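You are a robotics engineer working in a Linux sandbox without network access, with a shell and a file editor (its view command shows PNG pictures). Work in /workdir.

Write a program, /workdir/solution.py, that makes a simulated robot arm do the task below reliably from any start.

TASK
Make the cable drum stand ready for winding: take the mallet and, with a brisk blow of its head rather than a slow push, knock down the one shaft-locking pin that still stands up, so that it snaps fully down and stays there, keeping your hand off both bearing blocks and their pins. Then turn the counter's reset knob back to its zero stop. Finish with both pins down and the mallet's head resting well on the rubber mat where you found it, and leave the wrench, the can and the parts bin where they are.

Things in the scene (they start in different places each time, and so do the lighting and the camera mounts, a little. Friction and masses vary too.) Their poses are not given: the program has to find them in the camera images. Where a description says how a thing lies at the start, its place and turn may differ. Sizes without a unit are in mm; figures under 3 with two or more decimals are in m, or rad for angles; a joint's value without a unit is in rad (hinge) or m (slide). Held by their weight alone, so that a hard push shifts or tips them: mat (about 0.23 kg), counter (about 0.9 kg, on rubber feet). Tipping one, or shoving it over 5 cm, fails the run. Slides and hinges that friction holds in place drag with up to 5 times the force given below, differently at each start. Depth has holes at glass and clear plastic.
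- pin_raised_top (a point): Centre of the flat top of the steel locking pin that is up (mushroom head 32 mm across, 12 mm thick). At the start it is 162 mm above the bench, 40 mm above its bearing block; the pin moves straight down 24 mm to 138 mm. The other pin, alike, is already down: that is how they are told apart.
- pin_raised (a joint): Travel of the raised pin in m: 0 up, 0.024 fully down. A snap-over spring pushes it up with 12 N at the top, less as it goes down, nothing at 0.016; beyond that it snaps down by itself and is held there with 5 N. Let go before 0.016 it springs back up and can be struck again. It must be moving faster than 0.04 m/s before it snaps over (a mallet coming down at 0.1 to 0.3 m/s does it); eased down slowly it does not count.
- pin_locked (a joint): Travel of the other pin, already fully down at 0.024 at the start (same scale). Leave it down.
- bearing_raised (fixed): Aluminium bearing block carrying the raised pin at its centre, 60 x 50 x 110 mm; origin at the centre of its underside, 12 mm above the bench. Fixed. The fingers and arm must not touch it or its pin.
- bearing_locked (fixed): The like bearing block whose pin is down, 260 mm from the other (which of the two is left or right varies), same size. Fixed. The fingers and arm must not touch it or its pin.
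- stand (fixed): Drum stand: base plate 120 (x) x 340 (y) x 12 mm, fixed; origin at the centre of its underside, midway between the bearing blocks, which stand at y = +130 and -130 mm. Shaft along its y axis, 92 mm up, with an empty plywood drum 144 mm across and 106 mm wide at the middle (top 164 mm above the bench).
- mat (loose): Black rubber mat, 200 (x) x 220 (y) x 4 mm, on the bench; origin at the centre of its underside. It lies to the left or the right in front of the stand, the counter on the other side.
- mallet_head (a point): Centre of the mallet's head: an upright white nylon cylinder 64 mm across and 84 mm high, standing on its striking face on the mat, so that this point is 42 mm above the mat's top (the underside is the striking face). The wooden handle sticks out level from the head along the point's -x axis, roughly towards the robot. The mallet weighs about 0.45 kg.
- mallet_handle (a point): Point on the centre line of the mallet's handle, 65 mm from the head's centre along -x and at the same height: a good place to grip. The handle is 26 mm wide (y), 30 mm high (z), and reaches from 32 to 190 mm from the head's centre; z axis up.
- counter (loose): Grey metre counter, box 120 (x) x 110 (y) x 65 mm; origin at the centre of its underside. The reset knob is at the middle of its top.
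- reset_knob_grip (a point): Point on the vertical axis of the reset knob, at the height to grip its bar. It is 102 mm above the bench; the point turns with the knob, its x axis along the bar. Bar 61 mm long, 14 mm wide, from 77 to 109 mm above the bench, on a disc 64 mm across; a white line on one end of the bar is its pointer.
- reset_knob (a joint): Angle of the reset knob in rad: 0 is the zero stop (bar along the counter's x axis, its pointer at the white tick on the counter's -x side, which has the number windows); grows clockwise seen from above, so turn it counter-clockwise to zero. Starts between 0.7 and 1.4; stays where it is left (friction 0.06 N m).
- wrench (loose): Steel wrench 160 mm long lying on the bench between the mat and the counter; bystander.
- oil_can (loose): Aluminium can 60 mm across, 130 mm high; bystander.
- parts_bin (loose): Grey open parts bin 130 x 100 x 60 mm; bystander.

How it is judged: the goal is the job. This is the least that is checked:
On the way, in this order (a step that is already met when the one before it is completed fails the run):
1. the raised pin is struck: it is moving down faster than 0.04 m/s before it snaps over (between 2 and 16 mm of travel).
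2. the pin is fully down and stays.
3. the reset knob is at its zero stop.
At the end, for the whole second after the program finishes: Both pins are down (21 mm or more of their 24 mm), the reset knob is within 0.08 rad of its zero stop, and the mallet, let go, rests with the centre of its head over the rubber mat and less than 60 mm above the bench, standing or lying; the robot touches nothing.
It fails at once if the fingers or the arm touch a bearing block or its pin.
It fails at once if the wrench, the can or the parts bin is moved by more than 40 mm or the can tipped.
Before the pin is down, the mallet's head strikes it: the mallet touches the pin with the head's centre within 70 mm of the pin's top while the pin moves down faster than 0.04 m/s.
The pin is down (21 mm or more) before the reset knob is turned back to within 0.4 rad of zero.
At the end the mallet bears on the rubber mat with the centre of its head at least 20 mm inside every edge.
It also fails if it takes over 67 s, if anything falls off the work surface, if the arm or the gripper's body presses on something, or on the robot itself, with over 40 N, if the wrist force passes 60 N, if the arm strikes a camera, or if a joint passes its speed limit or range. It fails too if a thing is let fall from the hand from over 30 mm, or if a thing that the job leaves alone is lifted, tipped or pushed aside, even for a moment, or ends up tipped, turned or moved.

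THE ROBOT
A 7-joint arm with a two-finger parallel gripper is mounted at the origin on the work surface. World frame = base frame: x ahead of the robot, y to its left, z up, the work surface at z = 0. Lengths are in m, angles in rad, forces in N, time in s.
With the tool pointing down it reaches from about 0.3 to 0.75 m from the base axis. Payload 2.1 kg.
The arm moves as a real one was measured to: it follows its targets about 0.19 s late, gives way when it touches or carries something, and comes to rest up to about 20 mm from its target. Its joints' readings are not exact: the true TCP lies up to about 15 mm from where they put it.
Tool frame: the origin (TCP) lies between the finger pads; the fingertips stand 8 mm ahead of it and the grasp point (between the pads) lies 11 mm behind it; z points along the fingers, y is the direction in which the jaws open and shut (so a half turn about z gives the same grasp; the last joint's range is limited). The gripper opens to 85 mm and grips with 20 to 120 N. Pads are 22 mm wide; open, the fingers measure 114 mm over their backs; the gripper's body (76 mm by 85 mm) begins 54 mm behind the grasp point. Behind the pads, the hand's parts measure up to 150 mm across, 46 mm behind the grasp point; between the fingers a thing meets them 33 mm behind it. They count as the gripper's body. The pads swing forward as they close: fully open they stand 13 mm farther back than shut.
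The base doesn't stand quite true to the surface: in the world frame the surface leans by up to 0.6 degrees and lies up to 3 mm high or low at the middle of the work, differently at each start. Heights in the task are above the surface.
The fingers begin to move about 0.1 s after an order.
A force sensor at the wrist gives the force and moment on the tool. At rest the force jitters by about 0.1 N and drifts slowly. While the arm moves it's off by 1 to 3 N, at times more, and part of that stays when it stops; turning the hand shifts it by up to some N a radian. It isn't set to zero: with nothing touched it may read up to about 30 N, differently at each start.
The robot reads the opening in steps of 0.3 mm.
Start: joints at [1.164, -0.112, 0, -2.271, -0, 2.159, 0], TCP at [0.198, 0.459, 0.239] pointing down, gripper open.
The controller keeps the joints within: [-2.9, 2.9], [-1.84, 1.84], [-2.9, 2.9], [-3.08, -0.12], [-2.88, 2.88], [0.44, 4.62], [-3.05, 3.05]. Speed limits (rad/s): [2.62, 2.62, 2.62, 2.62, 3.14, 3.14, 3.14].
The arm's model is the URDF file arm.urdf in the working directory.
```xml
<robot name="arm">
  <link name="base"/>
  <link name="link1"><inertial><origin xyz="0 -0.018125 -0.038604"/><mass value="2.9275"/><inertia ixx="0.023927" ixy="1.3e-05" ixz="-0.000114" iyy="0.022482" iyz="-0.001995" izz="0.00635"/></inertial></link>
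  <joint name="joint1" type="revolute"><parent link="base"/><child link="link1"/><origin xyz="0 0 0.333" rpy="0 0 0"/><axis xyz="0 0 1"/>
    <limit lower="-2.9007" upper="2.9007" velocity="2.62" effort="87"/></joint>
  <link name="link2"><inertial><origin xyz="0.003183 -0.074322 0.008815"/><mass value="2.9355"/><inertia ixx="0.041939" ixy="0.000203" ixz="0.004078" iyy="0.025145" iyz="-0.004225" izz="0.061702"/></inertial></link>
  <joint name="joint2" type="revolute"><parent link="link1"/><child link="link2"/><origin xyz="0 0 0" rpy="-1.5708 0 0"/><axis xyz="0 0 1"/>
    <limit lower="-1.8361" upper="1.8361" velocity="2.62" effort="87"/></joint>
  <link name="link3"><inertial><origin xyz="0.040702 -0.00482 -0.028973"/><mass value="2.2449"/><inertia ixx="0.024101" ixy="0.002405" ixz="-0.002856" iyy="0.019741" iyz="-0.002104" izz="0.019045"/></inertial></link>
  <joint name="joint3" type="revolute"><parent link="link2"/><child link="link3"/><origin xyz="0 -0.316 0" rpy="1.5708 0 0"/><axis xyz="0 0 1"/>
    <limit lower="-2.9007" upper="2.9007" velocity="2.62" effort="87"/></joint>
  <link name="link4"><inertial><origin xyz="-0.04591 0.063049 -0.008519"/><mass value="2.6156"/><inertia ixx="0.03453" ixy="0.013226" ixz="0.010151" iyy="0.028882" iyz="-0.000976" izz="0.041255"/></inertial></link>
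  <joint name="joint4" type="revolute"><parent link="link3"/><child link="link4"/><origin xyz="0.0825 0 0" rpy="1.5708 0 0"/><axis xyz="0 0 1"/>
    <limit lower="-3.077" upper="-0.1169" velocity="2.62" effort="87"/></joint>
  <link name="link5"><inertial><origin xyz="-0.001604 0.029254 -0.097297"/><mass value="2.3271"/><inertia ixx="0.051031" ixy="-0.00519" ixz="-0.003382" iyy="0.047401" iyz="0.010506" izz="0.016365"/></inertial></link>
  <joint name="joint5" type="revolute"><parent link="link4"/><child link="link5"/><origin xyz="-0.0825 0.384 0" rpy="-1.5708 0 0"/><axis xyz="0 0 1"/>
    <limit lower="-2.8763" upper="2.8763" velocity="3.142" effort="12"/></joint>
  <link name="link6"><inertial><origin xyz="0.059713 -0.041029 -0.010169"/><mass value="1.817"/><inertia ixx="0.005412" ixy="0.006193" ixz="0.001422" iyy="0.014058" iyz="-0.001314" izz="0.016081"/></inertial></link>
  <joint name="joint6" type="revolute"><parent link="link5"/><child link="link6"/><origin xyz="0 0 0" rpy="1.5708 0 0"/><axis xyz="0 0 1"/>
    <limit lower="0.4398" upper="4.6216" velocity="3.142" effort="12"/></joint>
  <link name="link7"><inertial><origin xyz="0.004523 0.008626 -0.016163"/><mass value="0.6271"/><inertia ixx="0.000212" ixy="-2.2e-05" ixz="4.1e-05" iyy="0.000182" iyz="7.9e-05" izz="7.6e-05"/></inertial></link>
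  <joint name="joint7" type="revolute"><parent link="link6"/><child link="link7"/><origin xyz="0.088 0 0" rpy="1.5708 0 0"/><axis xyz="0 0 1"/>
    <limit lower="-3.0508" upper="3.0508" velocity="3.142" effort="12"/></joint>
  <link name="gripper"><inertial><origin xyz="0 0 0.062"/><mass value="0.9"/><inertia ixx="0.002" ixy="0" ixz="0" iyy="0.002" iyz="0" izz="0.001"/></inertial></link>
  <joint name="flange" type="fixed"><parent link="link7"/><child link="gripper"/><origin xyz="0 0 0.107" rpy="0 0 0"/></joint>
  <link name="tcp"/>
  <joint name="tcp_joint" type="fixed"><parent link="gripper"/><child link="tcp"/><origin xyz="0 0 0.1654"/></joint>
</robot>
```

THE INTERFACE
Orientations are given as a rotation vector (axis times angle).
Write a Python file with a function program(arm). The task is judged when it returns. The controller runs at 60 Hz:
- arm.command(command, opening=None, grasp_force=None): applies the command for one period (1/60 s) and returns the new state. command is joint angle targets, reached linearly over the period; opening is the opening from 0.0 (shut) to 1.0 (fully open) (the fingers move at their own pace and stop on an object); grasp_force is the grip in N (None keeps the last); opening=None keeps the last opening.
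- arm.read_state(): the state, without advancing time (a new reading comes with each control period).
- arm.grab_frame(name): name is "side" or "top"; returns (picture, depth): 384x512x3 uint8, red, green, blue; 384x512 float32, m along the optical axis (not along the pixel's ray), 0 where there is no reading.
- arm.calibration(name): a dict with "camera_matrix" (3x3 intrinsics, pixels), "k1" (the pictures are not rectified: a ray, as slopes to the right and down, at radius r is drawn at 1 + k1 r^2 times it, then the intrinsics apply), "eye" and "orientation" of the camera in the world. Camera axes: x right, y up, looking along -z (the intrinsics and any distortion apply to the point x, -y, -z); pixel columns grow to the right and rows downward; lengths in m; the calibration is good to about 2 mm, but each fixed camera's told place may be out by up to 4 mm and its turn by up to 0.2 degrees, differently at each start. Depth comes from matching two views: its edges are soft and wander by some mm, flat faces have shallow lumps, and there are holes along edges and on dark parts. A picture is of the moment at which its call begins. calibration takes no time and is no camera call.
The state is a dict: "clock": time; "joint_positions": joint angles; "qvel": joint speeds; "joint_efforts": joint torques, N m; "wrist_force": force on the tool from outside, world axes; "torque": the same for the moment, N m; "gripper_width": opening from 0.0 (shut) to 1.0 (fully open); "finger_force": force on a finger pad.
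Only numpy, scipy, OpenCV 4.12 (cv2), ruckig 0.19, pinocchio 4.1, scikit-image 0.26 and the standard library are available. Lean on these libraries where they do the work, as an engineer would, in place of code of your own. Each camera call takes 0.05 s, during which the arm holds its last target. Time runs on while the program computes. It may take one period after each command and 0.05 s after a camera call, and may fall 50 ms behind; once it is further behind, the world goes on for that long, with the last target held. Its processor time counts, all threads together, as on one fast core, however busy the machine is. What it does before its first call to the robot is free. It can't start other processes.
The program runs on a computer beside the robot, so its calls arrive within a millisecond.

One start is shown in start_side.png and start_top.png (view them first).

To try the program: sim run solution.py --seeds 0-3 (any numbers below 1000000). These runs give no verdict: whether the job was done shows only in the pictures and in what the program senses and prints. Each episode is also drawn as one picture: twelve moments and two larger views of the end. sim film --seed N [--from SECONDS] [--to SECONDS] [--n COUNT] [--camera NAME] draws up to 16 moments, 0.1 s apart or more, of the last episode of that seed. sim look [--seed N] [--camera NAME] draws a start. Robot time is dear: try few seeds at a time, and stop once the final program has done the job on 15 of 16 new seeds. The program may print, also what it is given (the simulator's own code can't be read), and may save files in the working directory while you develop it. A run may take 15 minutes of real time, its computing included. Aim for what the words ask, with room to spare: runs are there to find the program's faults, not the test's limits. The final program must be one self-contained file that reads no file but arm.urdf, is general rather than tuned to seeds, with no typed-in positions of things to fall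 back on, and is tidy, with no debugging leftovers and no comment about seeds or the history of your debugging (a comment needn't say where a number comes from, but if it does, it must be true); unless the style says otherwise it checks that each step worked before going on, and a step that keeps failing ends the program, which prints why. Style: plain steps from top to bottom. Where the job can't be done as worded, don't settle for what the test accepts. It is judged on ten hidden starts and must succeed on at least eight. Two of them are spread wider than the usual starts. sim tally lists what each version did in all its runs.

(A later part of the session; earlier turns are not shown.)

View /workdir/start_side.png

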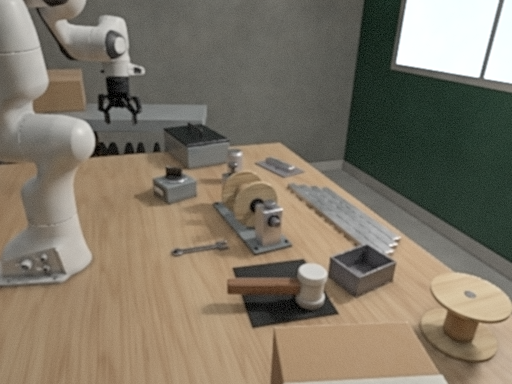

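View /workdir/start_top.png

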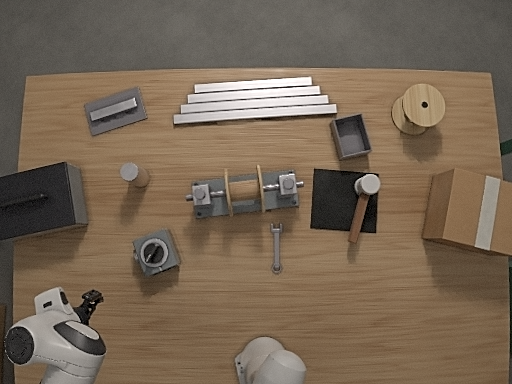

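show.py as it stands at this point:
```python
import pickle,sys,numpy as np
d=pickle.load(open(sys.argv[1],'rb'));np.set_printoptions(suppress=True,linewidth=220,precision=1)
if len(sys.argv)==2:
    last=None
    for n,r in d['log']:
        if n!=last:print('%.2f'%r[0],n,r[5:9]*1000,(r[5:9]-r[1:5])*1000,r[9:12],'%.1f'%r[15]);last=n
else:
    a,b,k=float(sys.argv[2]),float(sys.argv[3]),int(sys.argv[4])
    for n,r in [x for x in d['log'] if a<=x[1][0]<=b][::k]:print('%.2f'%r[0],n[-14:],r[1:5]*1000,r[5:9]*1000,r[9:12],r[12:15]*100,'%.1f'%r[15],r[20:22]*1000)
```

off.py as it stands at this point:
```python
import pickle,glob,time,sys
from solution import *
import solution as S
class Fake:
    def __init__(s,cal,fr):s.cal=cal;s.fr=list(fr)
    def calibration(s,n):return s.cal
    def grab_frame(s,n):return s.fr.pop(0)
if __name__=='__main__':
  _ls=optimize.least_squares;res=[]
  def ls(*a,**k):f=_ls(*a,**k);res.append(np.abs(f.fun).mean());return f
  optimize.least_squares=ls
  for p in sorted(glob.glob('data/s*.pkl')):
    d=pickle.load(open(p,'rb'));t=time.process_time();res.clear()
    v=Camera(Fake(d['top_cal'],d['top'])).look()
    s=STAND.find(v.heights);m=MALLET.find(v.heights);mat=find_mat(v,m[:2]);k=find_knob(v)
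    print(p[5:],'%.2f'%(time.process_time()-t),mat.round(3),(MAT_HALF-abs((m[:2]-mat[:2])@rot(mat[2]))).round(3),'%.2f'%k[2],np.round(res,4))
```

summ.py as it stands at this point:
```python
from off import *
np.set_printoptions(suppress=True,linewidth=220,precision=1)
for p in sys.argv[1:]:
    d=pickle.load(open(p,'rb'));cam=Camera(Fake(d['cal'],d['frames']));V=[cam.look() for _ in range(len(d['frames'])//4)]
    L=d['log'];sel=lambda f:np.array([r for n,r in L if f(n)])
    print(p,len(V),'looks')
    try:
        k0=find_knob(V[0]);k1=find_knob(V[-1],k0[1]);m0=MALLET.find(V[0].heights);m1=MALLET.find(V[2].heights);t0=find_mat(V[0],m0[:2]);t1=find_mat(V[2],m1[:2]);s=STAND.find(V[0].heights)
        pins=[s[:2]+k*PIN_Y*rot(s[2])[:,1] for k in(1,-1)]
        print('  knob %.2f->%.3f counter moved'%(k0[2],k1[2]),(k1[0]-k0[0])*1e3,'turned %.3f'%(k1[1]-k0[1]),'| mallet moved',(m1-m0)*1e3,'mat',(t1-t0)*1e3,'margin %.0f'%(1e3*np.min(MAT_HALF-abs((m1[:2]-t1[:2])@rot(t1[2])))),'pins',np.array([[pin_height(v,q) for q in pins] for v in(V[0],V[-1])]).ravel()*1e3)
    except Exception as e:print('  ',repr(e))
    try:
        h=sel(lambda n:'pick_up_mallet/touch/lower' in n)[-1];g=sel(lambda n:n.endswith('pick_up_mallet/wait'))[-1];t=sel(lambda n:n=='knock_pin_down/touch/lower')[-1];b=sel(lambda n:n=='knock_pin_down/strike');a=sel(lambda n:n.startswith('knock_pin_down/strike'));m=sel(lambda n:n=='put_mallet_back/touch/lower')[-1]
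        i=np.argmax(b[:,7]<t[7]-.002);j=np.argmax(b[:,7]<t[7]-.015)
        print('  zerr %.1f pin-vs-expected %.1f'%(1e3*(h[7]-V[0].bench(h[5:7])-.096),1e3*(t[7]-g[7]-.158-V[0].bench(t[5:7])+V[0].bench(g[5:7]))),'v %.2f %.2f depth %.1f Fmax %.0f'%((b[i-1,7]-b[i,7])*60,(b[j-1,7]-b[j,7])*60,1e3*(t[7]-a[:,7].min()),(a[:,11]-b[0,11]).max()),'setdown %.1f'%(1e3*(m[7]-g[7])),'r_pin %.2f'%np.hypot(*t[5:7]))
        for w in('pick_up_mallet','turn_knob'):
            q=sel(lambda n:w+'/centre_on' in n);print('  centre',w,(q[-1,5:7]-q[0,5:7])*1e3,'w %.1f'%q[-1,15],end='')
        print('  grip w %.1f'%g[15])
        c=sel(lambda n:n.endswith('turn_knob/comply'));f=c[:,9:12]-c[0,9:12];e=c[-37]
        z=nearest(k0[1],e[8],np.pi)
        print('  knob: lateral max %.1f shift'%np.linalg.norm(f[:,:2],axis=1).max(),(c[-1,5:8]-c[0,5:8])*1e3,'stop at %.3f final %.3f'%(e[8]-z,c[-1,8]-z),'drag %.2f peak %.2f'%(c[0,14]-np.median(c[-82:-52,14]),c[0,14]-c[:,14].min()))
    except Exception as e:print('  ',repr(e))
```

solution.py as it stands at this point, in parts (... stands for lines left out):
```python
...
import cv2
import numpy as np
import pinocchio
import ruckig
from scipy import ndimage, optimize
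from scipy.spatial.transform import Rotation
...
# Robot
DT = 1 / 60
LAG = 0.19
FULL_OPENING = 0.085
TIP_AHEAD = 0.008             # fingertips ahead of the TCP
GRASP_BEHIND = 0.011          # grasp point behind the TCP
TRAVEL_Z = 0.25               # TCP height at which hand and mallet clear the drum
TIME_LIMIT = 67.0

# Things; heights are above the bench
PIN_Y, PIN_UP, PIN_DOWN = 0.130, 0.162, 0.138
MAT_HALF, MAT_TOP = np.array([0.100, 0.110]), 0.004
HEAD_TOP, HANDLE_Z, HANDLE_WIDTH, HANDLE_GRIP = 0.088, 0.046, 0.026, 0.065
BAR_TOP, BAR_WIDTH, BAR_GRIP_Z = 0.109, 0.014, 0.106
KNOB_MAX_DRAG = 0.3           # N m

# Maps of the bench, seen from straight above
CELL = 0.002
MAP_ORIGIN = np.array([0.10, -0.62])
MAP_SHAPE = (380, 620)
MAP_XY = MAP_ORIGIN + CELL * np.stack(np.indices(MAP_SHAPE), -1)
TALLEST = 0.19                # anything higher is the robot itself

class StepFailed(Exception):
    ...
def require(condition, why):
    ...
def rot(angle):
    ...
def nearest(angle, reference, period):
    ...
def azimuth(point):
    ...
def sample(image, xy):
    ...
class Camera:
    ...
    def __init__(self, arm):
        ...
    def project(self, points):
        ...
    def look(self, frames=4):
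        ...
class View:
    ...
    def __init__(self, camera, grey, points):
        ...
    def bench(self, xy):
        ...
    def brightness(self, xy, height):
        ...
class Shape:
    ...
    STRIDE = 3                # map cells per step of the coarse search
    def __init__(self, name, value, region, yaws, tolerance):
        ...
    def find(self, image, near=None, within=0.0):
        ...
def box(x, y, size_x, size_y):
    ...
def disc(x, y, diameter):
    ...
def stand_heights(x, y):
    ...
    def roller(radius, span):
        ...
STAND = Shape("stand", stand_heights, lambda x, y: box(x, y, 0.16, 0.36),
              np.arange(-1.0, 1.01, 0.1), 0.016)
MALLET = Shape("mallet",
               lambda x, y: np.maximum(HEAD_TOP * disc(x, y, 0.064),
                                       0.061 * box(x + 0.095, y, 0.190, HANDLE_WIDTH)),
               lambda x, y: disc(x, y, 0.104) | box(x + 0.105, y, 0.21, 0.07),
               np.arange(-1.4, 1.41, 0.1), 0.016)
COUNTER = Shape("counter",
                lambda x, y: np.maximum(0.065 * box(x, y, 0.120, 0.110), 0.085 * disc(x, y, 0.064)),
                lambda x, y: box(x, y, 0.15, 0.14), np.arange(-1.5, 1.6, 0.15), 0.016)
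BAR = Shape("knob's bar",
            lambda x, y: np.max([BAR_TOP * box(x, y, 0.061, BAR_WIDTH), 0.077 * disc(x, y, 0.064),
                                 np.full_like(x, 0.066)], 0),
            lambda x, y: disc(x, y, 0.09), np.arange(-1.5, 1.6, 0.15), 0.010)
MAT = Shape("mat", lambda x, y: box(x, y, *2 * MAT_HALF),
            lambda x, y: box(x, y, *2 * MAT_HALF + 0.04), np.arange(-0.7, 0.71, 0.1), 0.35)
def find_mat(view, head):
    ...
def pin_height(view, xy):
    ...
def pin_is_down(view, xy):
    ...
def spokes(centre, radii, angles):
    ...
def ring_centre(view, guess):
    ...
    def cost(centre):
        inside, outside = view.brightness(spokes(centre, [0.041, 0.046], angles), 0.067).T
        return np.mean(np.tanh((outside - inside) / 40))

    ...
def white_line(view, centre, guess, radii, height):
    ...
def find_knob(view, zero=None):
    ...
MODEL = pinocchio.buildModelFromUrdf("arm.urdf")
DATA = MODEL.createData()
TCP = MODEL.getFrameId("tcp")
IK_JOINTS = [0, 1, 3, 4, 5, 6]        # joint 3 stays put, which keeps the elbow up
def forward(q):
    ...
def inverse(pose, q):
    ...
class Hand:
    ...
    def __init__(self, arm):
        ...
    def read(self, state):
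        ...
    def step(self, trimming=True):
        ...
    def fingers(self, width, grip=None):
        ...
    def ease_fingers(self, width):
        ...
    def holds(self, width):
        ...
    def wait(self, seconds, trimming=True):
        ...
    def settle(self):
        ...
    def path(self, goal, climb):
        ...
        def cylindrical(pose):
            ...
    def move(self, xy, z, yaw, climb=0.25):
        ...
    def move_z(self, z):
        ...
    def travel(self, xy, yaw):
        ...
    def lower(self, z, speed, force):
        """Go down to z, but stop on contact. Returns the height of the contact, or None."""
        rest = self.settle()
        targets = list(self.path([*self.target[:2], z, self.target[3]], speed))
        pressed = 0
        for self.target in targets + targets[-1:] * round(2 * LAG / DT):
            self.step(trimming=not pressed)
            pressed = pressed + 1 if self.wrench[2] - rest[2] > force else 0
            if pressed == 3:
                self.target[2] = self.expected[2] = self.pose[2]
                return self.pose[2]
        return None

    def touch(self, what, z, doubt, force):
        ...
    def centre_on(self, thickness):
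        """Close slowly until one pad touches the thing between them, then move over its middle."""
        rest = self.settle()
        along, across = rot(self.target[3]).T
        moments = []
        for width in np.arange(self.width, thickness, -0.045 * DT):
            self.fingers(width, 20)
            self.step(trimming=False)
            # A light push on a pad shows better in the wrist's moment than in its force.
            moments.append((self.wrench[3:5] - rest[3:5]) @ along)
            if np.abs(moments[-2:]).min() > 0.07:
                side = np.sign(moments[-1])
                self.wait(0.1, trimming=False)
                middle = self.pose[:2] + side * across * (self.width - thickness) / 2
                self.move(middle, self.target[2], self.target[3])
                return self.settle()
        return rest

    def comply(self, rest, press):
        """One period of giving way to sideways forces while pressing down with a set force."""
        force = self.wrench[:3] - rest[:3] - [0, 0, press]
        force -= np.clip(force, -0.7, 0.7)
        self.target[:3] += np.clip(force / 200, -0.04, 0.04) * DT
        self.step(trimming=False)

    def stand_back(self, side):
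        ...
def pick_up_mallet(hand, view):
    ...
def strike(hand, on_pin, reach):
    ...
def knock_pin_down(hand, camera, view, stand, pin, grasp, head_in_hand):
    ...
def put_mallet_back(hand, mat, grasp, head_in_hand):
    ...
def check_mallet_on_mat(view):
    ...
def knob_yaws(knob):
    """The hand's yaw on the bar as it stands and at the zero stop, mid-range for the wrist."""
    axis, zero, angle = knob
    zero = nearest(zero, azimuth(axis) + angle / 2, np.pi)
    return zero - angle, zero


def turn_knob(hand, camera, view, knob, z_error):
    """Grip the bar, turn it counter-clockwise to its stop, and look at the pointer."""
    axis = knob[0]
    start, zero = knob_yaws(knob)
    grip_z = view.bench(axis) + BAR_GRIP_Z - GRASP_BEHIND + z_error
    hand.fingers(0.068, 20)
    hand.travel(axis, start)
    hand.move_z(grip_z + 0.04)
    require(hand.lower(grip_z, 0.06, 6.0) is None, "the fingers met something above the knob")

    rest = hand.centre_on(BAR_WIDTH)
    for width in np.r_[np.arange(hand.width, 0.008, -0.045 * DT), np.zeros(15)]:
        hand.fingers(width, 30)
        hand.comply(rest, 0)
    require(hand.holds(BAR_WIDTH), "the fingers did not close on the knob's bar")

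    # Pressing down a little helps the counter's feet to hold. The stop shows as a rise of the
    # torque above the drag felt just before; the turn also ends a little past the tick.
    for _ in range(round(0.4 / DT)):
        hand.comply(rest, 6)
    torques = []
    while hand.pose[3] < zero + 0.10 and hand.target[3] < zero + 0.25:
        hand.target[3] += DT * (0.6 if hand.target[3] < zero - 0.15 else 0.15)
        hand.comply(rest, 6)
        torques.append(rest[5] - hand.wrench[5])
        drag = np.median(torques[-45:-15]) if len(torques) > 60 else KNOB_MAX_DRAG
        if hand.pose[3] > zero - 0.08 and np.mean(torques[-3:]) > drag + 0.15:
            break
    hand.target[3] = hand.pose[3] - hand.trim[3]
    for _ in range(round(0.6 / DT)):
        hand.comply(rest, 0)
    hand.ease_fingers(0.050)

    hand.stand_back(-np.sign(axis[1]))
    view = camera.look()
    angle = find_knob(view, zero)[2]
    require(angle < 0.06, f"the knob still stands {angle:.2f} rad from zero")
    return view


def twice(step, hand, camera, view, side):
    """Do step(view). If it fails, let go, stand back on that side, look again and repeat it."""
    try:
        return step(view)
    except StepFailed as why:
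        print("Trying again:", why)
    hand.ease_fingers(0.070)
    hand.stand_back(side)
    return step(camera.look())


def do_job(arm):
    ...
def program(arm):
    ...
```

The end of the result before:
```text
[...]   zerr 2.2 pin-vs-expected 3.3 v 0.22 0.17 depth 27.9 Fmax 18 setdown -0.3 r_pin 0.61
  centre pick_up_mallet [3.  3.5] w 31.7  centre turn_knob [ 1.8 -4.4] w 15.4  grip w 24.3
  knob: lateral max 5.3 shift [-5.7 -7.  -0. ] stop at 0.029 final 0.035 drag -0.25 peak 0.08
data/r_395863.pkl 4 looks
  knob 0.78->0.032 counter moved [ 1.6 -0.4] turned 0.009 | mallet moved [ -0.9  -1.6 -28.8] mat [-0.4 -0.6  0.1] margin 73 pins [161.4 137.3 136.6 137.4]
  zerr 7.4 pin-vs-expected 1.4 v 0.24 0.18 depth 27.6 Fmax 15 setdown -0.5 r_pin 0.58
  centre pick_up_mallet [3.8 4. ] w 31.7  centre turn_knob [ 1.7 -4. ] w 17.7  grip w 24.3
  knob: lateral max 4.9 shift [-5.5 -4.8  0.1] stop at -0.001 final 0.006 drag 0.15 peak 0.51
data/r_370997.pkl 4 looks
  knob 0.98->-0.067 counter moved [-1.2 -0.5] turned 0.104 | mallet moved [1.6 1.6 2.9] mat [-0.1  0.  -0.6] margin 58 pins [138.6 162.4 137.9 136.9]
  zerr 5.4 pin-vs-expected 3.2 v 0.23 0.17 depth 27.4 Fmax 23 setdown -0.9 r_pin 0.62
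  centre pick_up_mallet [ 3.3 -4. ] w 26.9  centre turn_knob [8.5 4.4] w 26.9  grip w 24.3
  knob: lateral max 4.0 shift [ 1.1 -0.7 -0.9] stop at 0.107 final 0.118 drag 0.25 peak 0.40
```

```bash
cd /workdir; python - <<'E'
import pickle,glob,numpy as np
np.set_printoptions(suppress=True,linewidth=250,precision=0)
for p in glob.glob('data/r_*'):
    L=pickle.load(open(p,'rb'))['log'];c=np.array([r for n,r in L if n.endswith('turn_knob/comply')])
    r=np.array([r for n,r in L if 'turn_knob/lower/settle/wait' in n]).mean(0)
    c=c[-150:-20];print(p);print((r[14]-c[:,14].reshape(-1,1)).ravel()[:129].reshape(-1,3).mean(1)*100);print(((c[:129:3,8]-c[-16,8])*100));print(c[:129:3,11]-r[11])
E
python show.py data/r_394544.pkl | grep -A1 centre; python show.py data/r_394544.pkl 34.5 37.2 5
```

```text
data/r_370997.pkl
[26. 25. 25. 25. 25. 26. 25. 25. 25. 25. 25. 26. 25. 25. 25. 25. 25. 25. 25. 25. 25. 25. 25. 25. 25. 25. 25. 25. 25. 30. 38. 33. 34. 33. 33. 33. 33. 33. 33. 31. 28. 18. 18.]
[-34. -31. -29. -27. -26. -25. -24. -23. -22. -22. -21. -20. -19. -18. -18. -17. -16. -15. -15. -14. -13. -12. -12. -11. -10.  -9.  -9.  -8.  -7.  -6.  -6.  -5.  -4.  -4.  -3.  -2.  -1.  -1.   0.   1.   1.   1.   1.]
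[7. 7. 7. 7. 7. 7. 7. 7. 7. 6. 6. 5. 5. 6. 6. 6. 6. 6. 6. 6. 6. 6. 6. 6. 6. 6. 6. 6. 6. 6. 6. 5. 5. 5. 5. 6. 5. 5. 5. 5. 6. 4. 4.]
data/r_404046.pkl
[21. 21. 21. 21. 21. 22. 22. 22. 22. 22. 22. 22. 22. 22. 22. 22. 22. 22. 22. 22. 23. 23. 23. 23. 23. 23. 22. 23. 23. 23. 23. 23. 23. 23. 23. 23. 30. 41. 50. 51. 44. 44. 43.]
[-59. -56. -53. -50. -47. -44. -41. -38. -35. -32. -29. -26. -23. -21. -19. -18. -17. -16. -15. -14. -13. -13. -12. -11. -10.  -9.  -9.  -8.  -7.  -6.  -6.  -5.  -4.  -3.  -3.  -2.  -1.  -1.   0.   0.   1.   0.   1.]
[5. 5. 5. 5. 5. 5. 5. 5. 5. 5. 5. 5. 5. 5. 5. 5. 5. 5. 5. 5. 5. 5. 5. 5. 5. 5. 5. 5. 5. 5. 6. 5. 5. 5. 5. 5. 5. 5. 6. 6. 5. 5. 5.]
data/r_415258.pkl
[27. 27. 28. 28. 28. 29. 29. 30. 29. 29. 29. 30. 30. 30. 30. 30. 30. 30. 30. 30. 30. 30. 30. 30. 30. 30. 30. 30. 30. 30. 30. 31. 31. 31. 30. 30. 35. 49. 51. 48. 47. 48. 47.]
[-52. -49. -46. -43. -40. -37. -34. -31. -28. -25. -23. -22. -20. -19. -18. -17. -16. -16. -15. -14. -13. -13. -12. -11. -10.  -9.  -9.  -8.  -7.  -6.  -6.  -5.  -4.  -3.  -3.  -2.  -1.  -1.   0.   1.   1.   1.   1.]
[5. 5. 5. 5. 5. 5. 5. 6. 5. 6. 5. 5. 5. 6. 5. 5. 5. 5. 5. 6. 5. 5. 6. 5. 5. 6. 6. 6. 6. 6. 6. 6. 6. 6. 6. 6. 6. 6. 6. 6. 6. 6. 5.]
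data/r_394544.pkl
[ -4.  -5.  -6.  -8.  -9. -10. -11. -12. -14. -14. -16. -17. -18. -19. -20. -21. -21. -22. -22. -22. -22. -23. -24. -24. -24. -25. -25. -25. -25. -25. -26. -26. -27. -27. -27. -27. -21.  -6.   5.   2.   3.   3.   0.]
[-59. -56. -53. -50. -47. -44. -41. -38. -35. -32. -29. -26. -24. -21. -19. -18. -17. -16. -15. -14. -13. -13. -12. -11. -10.  -9.  -9.  -8.  -7.  -6.  -6.  -5.  -4.  -3.  -3.  -2.  -1.  -1.   0.   0.   1.   1.   1.]
[6. 6. 6. 7. 6. 6. 6. 6. 6. 7. 6. 6. 6. 6. 6. 6. 6. 6. 6. 6. 5. 6. 6. 6. 6. 5. 5. 5. 5. 5. 5. 5. 5. 5. 5. 5. 5. 5. 5. 5. 5. 5. 4.]
data/r_401818.pkl
[25. 25. 25. 25. 25. 25. 26. 25. 26. 25. 26. 25. 25. 25. 25. 25. 25. 25. 25. 25. 25. 25. 25. 25. 25. 25. 25. 25. 25. 25. 25. 25. 25. 25. 25. 25. 33. 43. 51. 51. 42. 40. 40.]
[-53. -50. -47. -44. -41. -38. -35. -32. -29. -26. -24. -22. -20. -19. -18. -17. -16. -16. -15. -14. -13. -12. -12. -11. -10.  -9.  -9.  -8.  -7.  -6.  -6.  -5.  -4.  -3.  -3.  -2.  -1.  -1.   0.   1.   1.   1.   1.]
[6. 6. 6. 6. 6. 6. 6. 6. 6. 7. 6. 6. 6. 6. 6. 6. 6. 6. 6. 6. 6. 6. 6. 6. 6. 6. 6. 6. 6. 6. 6. 6. 6. 6. 6. 6. 6. 6. 6. 6. 5. 5. 4.]
data/r_395863.pkl
[10. 10. 11. 11. 12. 13. 13. 13. 14. 14. 14. 15. 15. 16. 16. 16. 16. 16. 16. 16. 16. 16. 16. 16. 16. 16. 16. 16. 16. 15. 16. 16. 16. 17. 16. 16. 18. 31. 43. 50. 49. 42. 41.]
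[-67. -64. -62. -59. -56. -53. -50. -47. -44. -41. -38. -35. -32. -29. -26. -23. -20. -18. -16. -15. -14. -13. -12. -11. -10. -10.  -9.  -8.  -7.  -7.  -6.  -5.  -4.  -4.  -3.  -2.  -1.  -1.   0.   0.   1.   0.   0.]
[8. 7. 7. 7. 7. 6. 6. 6. 6. 6. 6. 5. 6. 6. 6. 6. 6. 6. 6. 6. 6. 6. 6. 6. 6. 6. 6. 6. 6. 6. 6. 6. 6. 6. 6. 5. 6. 6. 6. 6. 5. 4. 4.]
data/r_385375.pkl
[31. 31. 30. 31. 31. 31. 31. 31. 31. 31. 31. 31. 31. 31. 31. 31. 31. 31. 31. 31. 31. 31. 31. 31. 31. 31. 31. 31. 31. 32. 32. 32. 31. 32. 32. 32. 33. 46. 47. 44. 40. 38. 38.]
[-48. -45. -42. -39. -36. -33. -30. -27. -25. -23. -22. -21. -20. -19. -18. -17. -16. -16. -15. -14. -13. -13. -12. -11. -10. -10.  -9.  -8.  -7.  -7.  -6.  -5.  -4.  -4.  -3.  -2.  -1.  -1.   0.   1.   1.   1.   1.]
[6. 7. 6. 6. 6. 7. 6. 6. 6. 6. 6. 6. 6. 6. 6. 6. 6. 6. 6. 6. 6. 6. 6. 6. 6. 6. 6. 6. 6. 6. 5. 6. 5. 5. 5. 5. 5. 5. 5. 5. 5. 5. 4.]
8.83 twice/<lambda>/pick_up_mallet/centre_on/settle [327.6 389.   43.3 242.4] [-2.6 -4.1 -0.1 -4.3] [ 2.3 -9.8 -1.7] 80.0
9.15 twice/<lambda>/pick_up_mallet/centre_on/settle/wait [329.5 391.2  45.1 242.3] [-0.7 -1.8  1.7 -4.3] [ 2.2 -9.7 -1.6] 80.0
9.30 twice/<lambda>/pick_up_mallet/centre_on [330.3 392.1  45.8 242.3] [ 0.1 -0.9  2.4 -4.3] [ 2.2 -9.8 -1.7] 80.0
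10.50 twice/<lambda>/pick_up_mallet/ease_fingers [330.5 392.4  45.2 242.2] [ 0.4 -0.6  1.8 -4.4] [ 2.3 -9.6 -1.8] 30.9
--
33.33 twice/<lambda>/turn_knob/centre_on/settle [  502.3  -300.1    91.2 -1100. ] [-0.9  1.5 -5.7  1.4] [  2.3 -10.1  -1.9] 68.0
33.76 twice/<lambda>/turn_knob/centre_on/settle/wait [  505.4  -301.9    94.2 -1099.9] [ 2.1 -0.3 -2.7  1.5] [  2.3 -10.2  -2. ] 68.0
33.91 twice/<lambda>/turn_knob/centre_on [  505.8  -302.2    95.4 -1100.1] [ 2.6 -0.6 -1.5  1.3] [  2.3 -10.3  -1.8] 68.0
35.09 twice/<lambda>/turn_knob/centre_on/wait [  506.  -303.    97. -1101.] [ 2.7 -1.4  0.1  0.4] [-2.8 -9.5  1.1] 19.7
35.19 twice/<lambda>/turn_knob/centre_on/move [  504.4  -304.2    97.1 -1102.9] [ 1.1 -2.6  0.1 -1.5] [-0.6 -9.4 -2.2] 15.7
35.41 twice/<lambda>/turn_knob/centre_on/settle [  504.2  -304.6    97.2 -1103. ] [ 0.5 -0.1  0.2 -1.6] [ 2.3 -9.9 -1.9] 15.4
35.42 twice/<lambda>/turn_knob/centre_on/settle/wait [  504.2  -304.6    97.1 -1102.9] [ 0.5 -0.1  0.2 -1.5] [  2.2 -10.1  -1.9] 15.4
35.58 twice/<lambda>/turn_knob/comply [  504.2  -304.6    97.1 -1102.2] [ 0.5 -0.1  0.2 -0.8] [  1.9 -10.3  -1.9] 15.4
34.51 knob/centre_on [  503.2  -301.7    96.9 -1101.4] [  506.2  -302.8    96.9 -1100.5] [ 2.2 -9.9 -1.8] [-67.9 -18.  -26.8] 45.7 [-3.5 -1.5]
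34.59 knob/centre_on [  503.2  -301.7    96.9 -1101.4] [  506.2  -302.9    96.9 -1100.6] [  2.3 -10.2  -2. ] [-68.8 -17.7 -26.4] 42.0 [-3.5 -1.6]
34.67 knob/centre_on [  503.2  -301.7    96.9 -1101.4] [  506.2  -302.8    96.9 -1100.6] [  2.3 -10.1  -2. ] [-68.5 -17.8 -26.4] 38.3 [-3.4 -1.6]
34.76 knob/centre_on [  503.2  -301.7    96.9 -1101.4] [  506.2  -302.8    96.9 -1100.6] [  2.3 -10.1  -1.8] [-68.7 -17.7 -26.6] 34.6 [-3.5 -1.6]
34.84 knob/centre_on [  503.2  -301.7    96.9 -1101.4] [  506.2  -302.8    96.9 -1100.6] [  2.3 -10.   -2.1] [-68.1 -18.  -27. ] 30.9 [-3.5 -1.6]
34.92 knob/centre_on [  503.2  -301.7    96.9 -1101.4] [  506.2  -302.8    96.9 -1100.5] [  2.3 -10.1  -1.9] [-68.  -18.6 -26.2] 27.1 [-3.5 -1.6]
35.01 knob/centre_on [  503.2  -301.7    96.9 -1101.4] [  506.2  -302.8    96.9 -1100.6] [  2.2 -10.1  -2.1] [-68.7 -18.1 -26.4] 23.4 [-3.5 -1.6]
35.09 centre_on/wait [  503.2  -301.7    96.9 -1101.4] [  506.  -303.    97. -1101.] [-2.8 -9.5  1.1] [-58.3 127.7 -21.9] 19.7 [-3.7 -1.5]
35.17 centre_on/wait [  503.2  -301.7    96.9 -1101.4] [  504.6  -304.     97.1 -1102.5] [-2.5 -9.1  0.1] [-47.2 108.9 -22.2] 16.0 [-5.7 -0.3]
35.26 centre_on/move [  503.4  -302.5    96.9 -1101.4] [  504.2  -304.6    97.1 -1103.2] [  2.1 -10.3  -1.8] [-70.1 -15.6 -26.7] 15.4 [-5.7 -0.2]
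35.34 centre_on/move [  503.7  -304.3    96.9 -1101.4] [  504.2  -304.5    97.1 -1103.2] [  2.1 -10.3  -2. ] [-71.7 -17.7 -25.7] 15.4 [-5.8 -0.2]
35.42 on/settle/wait [  503.7  -304.4    96.9 -1101.4] [  504.2  -304.6    97.1 -1102.9] [  2.2 -10.1  -1.9] [-70.7 -17.7 -26.7] 15.4 [-5.8 -0.2]
35.51 on/settle/wait [  503.7  -304.4    96.9 -1101.4] [  504.2  -304.6    97.1 -1102.4] [  2.3 -10.1  -1.9] [-70.3 -18.3 -26.1] 15.4 [-5.8 -0.2]
35.59 rn_knob/comply [  503.7  -304.4    96.9 -1101.4] [  504.2  -304.6    97.1 -1102.1] [  2.2 -10.   -1.9] [-70.2 -17.6 -26.1] 15.4 [-5.7 -0.2]
35.67 rn_knob/comply [  503.7  -304.4    96.9 -1101.4] [  504.2  -304.6    97.1 -1101.8] [  2.2 -10.2  -2. ] [-71.3 -16.1 -26.4] 15.4 [-5.8 -0.2]
35.76 rn_knob/comply [  502.8  -304.2    97.3 -1101.4] [  503.9  -305.     97.3 -1101.6] [ 1.3 -9.5 -4.4] [-45.8  -4.2 -26.4] 13.4 [-5.7 -0.3]
35.84 rn_knob/comply [  502.7  -304.2    96.9 -1101.4] [  503.9  -305.     97.4 -1101.5] [ 1.2 -9.7 -4. ] [-56.   -0.7 -25.5] 13.4 [-5.7 -0.3]
35.92 rn_knob/comply [  502.5  -304.1    96.6 -1101.4] [  503.9  -305.     97.4 -1101.4] [ 1.3 -9.2 -3.8] [-40.9  -9.1 -25.9] 13.4 [-5.7 -0.3]
36.01 rn_knob/comply [  502.4  -304.1    95.2 -1101.4] [  503.9  -305.     97.4 -1101.4] [ 1.3 -9.6 -3.8] [-50.2  -4.2 -25.4] 13.4 [-5.7 -0.3]
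36.09 rn_knob/comply [  502.3  -304.     92.3 -1101.4] [  503.9  -305.     97.3 -1101.4] [ 1.5 -9.5 -3.2] [-47.6 -12.7 -26.1] 13.4 [-5.8 -0.3]
36.17 rn_knob/comply [  502.3  -304.     89.7 -1101.4] [  503.9  -305.     97.3 -1101.3] [ 1.9 -9.6 -2.5] [-53.2 -21.4 -26.1] 13.4 [-5.8 -0.2]
36.26 rn_knob/comply [  502.3  -304.     87.4 -1101.4] [  503.8  -305.     97.3 -1101.5] [ 2.2 -9.7 -1.7] [-57.5 -28.9 -26. ] 13.4 [-5.9 -0.1]
36.34 rn_knob/comply [  502.3  -304.     85.4 -1101.4] [  503.8  -304.9    97.2 -1101.3] [ 2.4 -9.8 -1.2] [-59.8 -38.1 -25.9] 13.4 [-6.  -0.1]
36.42 rn_knob/comply [  502.3  -304.     83.6 -1071.4] [  503.8  -304.9    97.2 -1101.5] [  2.6 -10.1  -0.6] [-62.5 -42.1 -26.7] 13.4 [-6.1 -0.1]
36.51 rn_knob/comply [  502.3  -304.     82.2 -1021.4] [  503.7  -304.9    97.1 -1096.3] [  1.9 -10.    0.8] [-65.1 -23.2 -33.7] 13.4 [-6.1 -0.1]
36.59 rn_knob/comply [ 502.1 -304.    81.6 -971.4] [  503.6  -305.     97.1 -1070.7] [ -0.1 -10.3   3.9] [-65.1  35.5 -32.7] 13.4 [-6.2  0. ]
36.67 rn_knob/comply [ 501.  -304.    81.9 -921.4] [  503.4  -305.2    97.  -1032.6] [-2.5 -9.1  7.3] [-29.6 103.9 -31.8] 13.4 [-6.4  0.1]
36.76 rn_knob/comply [ 499.2 -303.7   83.1 -871.4] [ 503.  -305.4   97.  -988.4] [-2.2 -8.9  7.1] [-32.7  93.  -30. ] 13.4 [-6.5  0.2]
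36.84 rn_knob/comply [ 497.8 -303.6   83.9 -821.4] [ 502.6 -305.6   97.  -940.9] [-1.3 -9.3  6. ] [-43.8  67.1 -28.4] 13.4 [-6.7  0.3]
36.92 rn_knob/comply [ 496.9 -303.6   84.2 -771.4] [ 502.1 -306.    97.  -891.9] [-0.  -9.8  5.4] [-56.2  46.  -26.8] 13.4 [-6.8  0.4]
37.01 rn_knob/comply [ 496.3 -303.6   84.3 -721.4] [ 501.7 -306.3   97.1 -842.4] [ 0.5 -9.7  5. ] [-68.1  33.2 -24.7] 13.4 [-7.   0.5]
37.09 rn_knob/comply [ 495.9 -303.6   84.4 -671.4] [ 501.4 -306.6   97.  -792.5] [  0.6 -10.1   4.1] [-75.9  29.5 -23.2] 13.4 [-7.1  0.6]
37.17 rn_knob/comply [ 495.5 -303.6   84.4 -621.4] [ 501.  -306.9   97.  -742.6] [  0.8 -10.5   4.3] [-86.1  27.6 -21. ] 13.4 [-7.2  0.7]
```

```bash
cd /workdir; python - <<'E'
s=open('solution.py').read()
def rep(a,b,n=1):
    global s
    assert s.count(a)==n,a
    s=s.replace(a,b)
rep('''        """Close slowly until one pad touches the thing between them, then move over its middle."""
''','''        """Close slowly until one pad touches the thing between them, then move over its middle.

        Returns the wrench with nothing touched.
        """
''')
rep('''                return self.settle()
''','''                self.settle()
                break
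''')
rep("hand.comply(rest, 6)","hand.comply(rest, KNOB_PRESS)",2)
rep("KNOB_MAX_DRAG = 0.3           # N m\n","KNOB_MAX_DRAG = 0.3           # N m\nKNOB_PRESS = 14.0             # N, down on the knob while turning it\n")
rep("np.clip(force / 200, -0.04, 0.04)","np.clip(force / 200, -0.06, 0.06)")
rep('''    # Pressing down a little helps''','''    # Pressing down helps''')
rep("round(0.4 / DT)):\n        hand.comply","round(0.8 / DT)):\n        hand.comply")
rep("round(0.6 / DT)):\n        hand.comply","round(1.1 / DT)):\n        hand.comply")
rep("torques[-45:-15]","torques[-35:-10]")
rep("zero - 0.08 and np.mean(torques[-3:]) > drag + 0.15","zero - 0.06 and np.mean(torques[-3:]) > drag + 0.07")
rep("def turn_knob(hand","def turn_knob(hand")
open('solution.py','w').write(s)
s=open('summ.py').read()
rep("e=c[-37]","e=c[-67]");rep("c[0,14]-np.median(c[-82:-52,14]),c[0,14]-c[:,14].min())","c[0,14]-np.median(c[-102:-77,14]),c[0,14]-c[-70:,14].min()),'resid',f[-1]")
open('summ.py','w').write(s)
E
cat solution.py dbg_tail.py > dbg.py; sim run dbg.py --seeds 7-10 | grep -v drawn | tee out.txt; python summ.py $(grep -o 'data/r_.*pkl' out.txt)
```

```text
seed 7: ran (48.88 s, 1.12 s of it while the program computed)
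  peaks (forces smoothed over 0.04 s; joint_speed as a share of its limit): {'wrist_N': 17.49, 'joint_speed': 0.43}
  printed:
    Done: both pins down, mallet on the mat, knob at zero.
    data/r_370997.pkl
seed 8: ran (45.53 s, 1.15 s of it while the program computed)
  peaks (forces smoothed over 0.04 s; joint_speed as a share of its limit): {'wrist_N': 16.97, 'joint_speed': 0.43}
  printed:
    Done: both pins down, mallet on the mat, knob at zero.
    data/r_394932.pkl
seed 9: ran (48.01 s, 1.11 s of it while the program computed)
  peaks (forces smoothed over 0.04 s; joint_speed as a share of its limit): {'wrist_N': 14.1, 'joint_speed': 0.63}
  printed:
    Done: both pins down, mallet on the mat, knob at zero.
    data/r_412416.pkl
seed 10: ran (47.13 s, 1.15 s of it while the program computed)
  peaks (forces smoothed over 0.04 s; joint_speed as a share of its limit): {'wrist_N': 16.76, 'joint_speed': 0.48}
  printed:
    Done: both pins down, mallet on the mat, knob at zero.
    data/r_395274.pkl
4 run
data/r_370997.pkl 4 looks
  knob 0.98->-0.053 counter moved [-2.  -0.7] turned 0.039 | mallet moved [1.6 1.6 2.9] mat [-0.1  0.  -0.6] margin 58 pins [138.6 162.4 138.5 137.7]
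  zerr 5.4 pin-vs-expected 3.2 v 0.23 0.17 depth 27.4 Fmax 23 setdown -0.9 r_pin 0.62
  centre pick_up_mallet [ 3.3 -4. ] w 26.9  centre turn_knob [8.5 4.4] w 26.9  grip w 24.3
  knob: lateral max 4.7 shift [ 0.5 -0.8 -1. ] stop at 0.051 final 0.056 drag 0.25 peak 0.47 resid [1.  1.4 0.8]
data/r_394932.pkl 4 looks
  knob 0.99->0.042 counter moved [-1.2  0.2] turned 0.014 | mallet moved [-1.4 -0.4 -1.6] mat [ 0.4  0.  -3.8] margin 62 pins [138.8 162.2 138.2 137.2]
  zerr 6.1 pin-vs-expected 2.9 v 0.24 0.17 depth 27.1 Fmax 29 setdown 1.3 r_pin 0.51
  centre pick_up_mallet [3.7 3.6] w 31.7  centre turn_knob [ 3.3 -3.8] w 19.7  grip w 24.3
  knob: lateral max 4.4 shift [-2.  -2.7  0.4] stop at 0.012 final 0.020 drag 0.15 peak 0.41 resid [ 1.1 -0.4  1. ]
data/r_412416.pkl 4 looks
  knob 1.22->-0.008 counter moved [-0.2 -0.4] turned -0.002 | mallet moved [-11.1   2.2  41.4] mat [0.2 0.6 2.3] margin 52 pins [136.6 159.5 136.  137. ]
  zerr 7.9 pin-vs-expected 3.5 v 0.21 0.18 depth 27.1 Fmax 24 setdown -0.0 r_pin 0.66
  centre pick_up_mallet [ 11.2 -10.1] w 44.0  centre turn_knob [2.5 1.6] w 19.7  grip w 24.6
  knob: lateral max 5.0 shift [-4.5 -9.9  0.2] stop at -0.007 final -0.001 drag 0.22 peak 0.53 resid [0.6 0.8 0.9]
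data/r_395274.pkl 4 looks
  knob 0.91->-0.008 counter moved [-0.6  0.5] turned 0.011 | mallet moved [-2.9 -1.2 -8.5] mat [-0.3  0.9  3.4] margin 59 pins [137.2 159.9 137.6 135.6]
  zerr 2.5 pin-vs-expected 6.3 v 0.23 0.18 depth 27.7 Fmax 20 setdown 0.2 r_pin 0.59
  centre pick_up_mallet [5.6 5.5] w 31.7  centre turn_knob [ 0.9 -7.5] w 23.7  grip w 24.3
  knob: lateral max 4.5 shift [ 0.3 -8.2  0.3] stop at 0.017 final 0.021 drag -0.15 peak 0.13 resid [ 2.  -1.1 -0.2]
```

```bash
cd /workdir; python - <<'E'
from off import *
R=[]
for p in glob.glob('data/r_*'):
    d=pickle.load(open(p,'rb'));cam=Camera(Fake(d['cal'],d['frames']));V=[cam.look() for _ in range(4)]
    k0=find_knob(V[0]);k=find_knob(V[3],k0[1]);v=V[3]
    bar=BAR.find(v.heights,near=k[0],within=.015);c=COUNTER.find(v.heights)
    z=nearest(k[1],0,np.pi);slope=((k[0]-cam.eye[:2])/(cam.eye[2]-.1))@rot(z)
    R.append([slope[1],k[2],nearest(k[1]-bar[2],0,np.pi),nearest(c[2]-k[1],0,np.pi/2)])
R=np.array(sorted(R));print(R.round(3));print(R.std(0),((R[:,1]+R[:,2])/2).std())
E
```

```text
[[-0.322  0.015 -0.04   0.05 ]
 [-0.306 -0.01  -0.035 -0.005]
 [-0.276  0.018 -0.062  0.035]
 [-0.268  0.032  0.082  0.035]
 [-0.257  0.042 -0.088  0.025]
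 [-0.237  0.001  0.016  0.01 ]
 [-0.147 -0.008  0.012  0.015]
 [ 0.207 -0.008 -0.013 -0.02 ]
 [ 0.228 -0.053 -0.033  0.005]
 [ 0.299 -0.07   0.07  -0.025]]
[0.23608391 0.0332288  0.05191426 0.02326478] 0.025561139248217596
```

```bash
cd /workdir; python - <<'E'
from off import *
D=[]
for p in glob.glob('data/r_*'):
    d=pickle.load(open(p,'rb'));cam=Camera(Fake(d['cal'],d['frames']));V=[cam.look() for _ in range(4)]
    k0=find_knob(V[0]);k=find_knob(V[3],k0[1]);D.append((V[3],k,cam))
for dh in(-.002,-.001,0,.001,.002,.003):
  for hp in(.109,.110):
    o=[]
    for v,k,cam in D:
        ax=k[0]-(k[0]-cam.eye[:2])/(cam.eye[2]-.07)*dh
        o.append(white_line(v,ax,k[1],(.048,.056),.0655)-white_line(v,ax,k[1],(.010,.027),hp))
    print(dh,hp,np.round([np.mean(o),np.std(o),min(o),max(o)],3))
E
```

```text
-0.002 0.109 [ 0.     0.044 -0.09   0.055]
-0.002 0.11 [ 0.006  0.056 -0.105  0.065]
-0.001 0.109 [-0.001  0.037 -0.08   0.045]
-0.001 0.11 [ 0.003  0.048 -0.095  0.06 ]
0 0.109 [-0.005  0.031 -0.07   0.04 ]
0 0.11 [ 0.001  0.041 -0.085  0.05 ]
0.001 0.109 [-0.009  0.026 -0.06   0.03 ]
0.001 0.11 [-0.004  0.035 -0.075  0.045]
0.002 0.109 [-0.011  0.023 -0.05   0.025]
0.002 0.11 [-0.006  0.029 -0.065  0.035]
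0.003 0.109 [-0.014  0.02  -0.04   0.025]
0.003 0.11 [-0.009  0.025 -0.055  0.03 ]
```

```bash
cd /workdir; python - <<'E'
s=open('solution.py').read()
def rep(a,b,n=1):
    global s
    assert s.count(a)==n,a
    s=s.replace(a,b)
rep("angles), 0.067)","angles), 0.069)")
rep('''        print("Trying again:", why)
''','''        require(hand.state["clock"] < TIME_LIMIT - RETRY_TIME, f"{why}, with no time to try again")
        print("Trying again:", why)
''')
rep("TIME_LIMIT = 67.0\n","TIME_LIMIT = 67.0\nRETRY_TIME = 16.0             # what a second try at a step takes\n")
open('solution.py','w').write(s)
E
cat solution.py > f1.py; cat >> f1.py <<'E'
_s=strike;n=[0]
def strike(h,z,r):
    n[0]+=1
    if n[0]==1: h.move_z(z+.01);h.move_z(TRAVEL_Z)
    else: _s(h,z,r)
E
cat solution.py > f2.py; cat >> f2.py <<'E'
_k=knob_yaws;n=[0]
def knob_yaws(k):
    n[0]+=1;a,b=_k(k)
    return (a,b-.3) if n[0]==2 else (a,b)
E
cat solution.py > f3.py; cat >> f3.py <<'E'
_h=Hand.holds;n=[0]
def holds(s,w):
    n[0]+=1
    return n[0]>1 and _h(s,w)
Hand.holds=holds
E
for i in 1 2 3; do cat dbg_tail.py >> f$i.py; sim run f$i.py --seeds 1$i-1$i | tee out.txt;  python summ.py $(grep -o 'data/r_.*pkl' out.txt) | head -2; done
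```

```text
seed 11: ran (54.93 s, 1.13 s of it while the program computed)
  peaks (forces smoothed over 0.04 s; joint_speed as a share of its limit): {'wrist_N': 18.04, 'joint_speed': 0.56}
  printed:
    The pin is still up after a blow.
    Done: both pins down, mallet on the mat, knob at zero.
    data/r_397947.pkl
seed 11 drawn, picture: /workdir/pics/film_27_11.png
1 run
data/r_397947.pkl 5 looks
   StepFailed('the mallet is not to be seen')
seed 12: ran (64.47 s, 1.45 s of it while the program computed)
  peaks (forces smoothed over 0.04 s; joint_speed as a share of its limit): {'wrist_N': 16.23, 'joint_speed': 0.68}
  printed:
    Trying again: the knob still stands 0.26 rad from zero
    Done: both pins down, mallet on the mat, knob at zero.
    data/r_391609.pkl
seed 12 drawn, picture: /workdir/pics/film_28_12.png
1 run
data/r_391609.pkl 6 looks
  knob 1.14->0.012 counter moved [-0.9 -0.8] turned 0.000 | mallet moved [-3.1  2.3 16. ] mat [-0.1  0.   0.5] margin 63 pins [137.1 161.3 137.4 138.3]
seed 13: ran (61.25 s, 1.22 s of it while the program computed)
  peaks (forces smoothed over 0.04 s; joint_speed as a share of its limit): {'wrist_N': 17.56, 'joint_speed': 0.43}
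  printed:
    Trying again: the fingers did not close on the handle
    Done: both pins down, mallet on the mat, knob at zero.
    data/r_421974.pkl
seed 13 drawn, picture: /workdir/pics/film_29_13.png
1 run
data/r_421974.pkl 5 looks
   StepFailed('the mallet is not to be seen')
```

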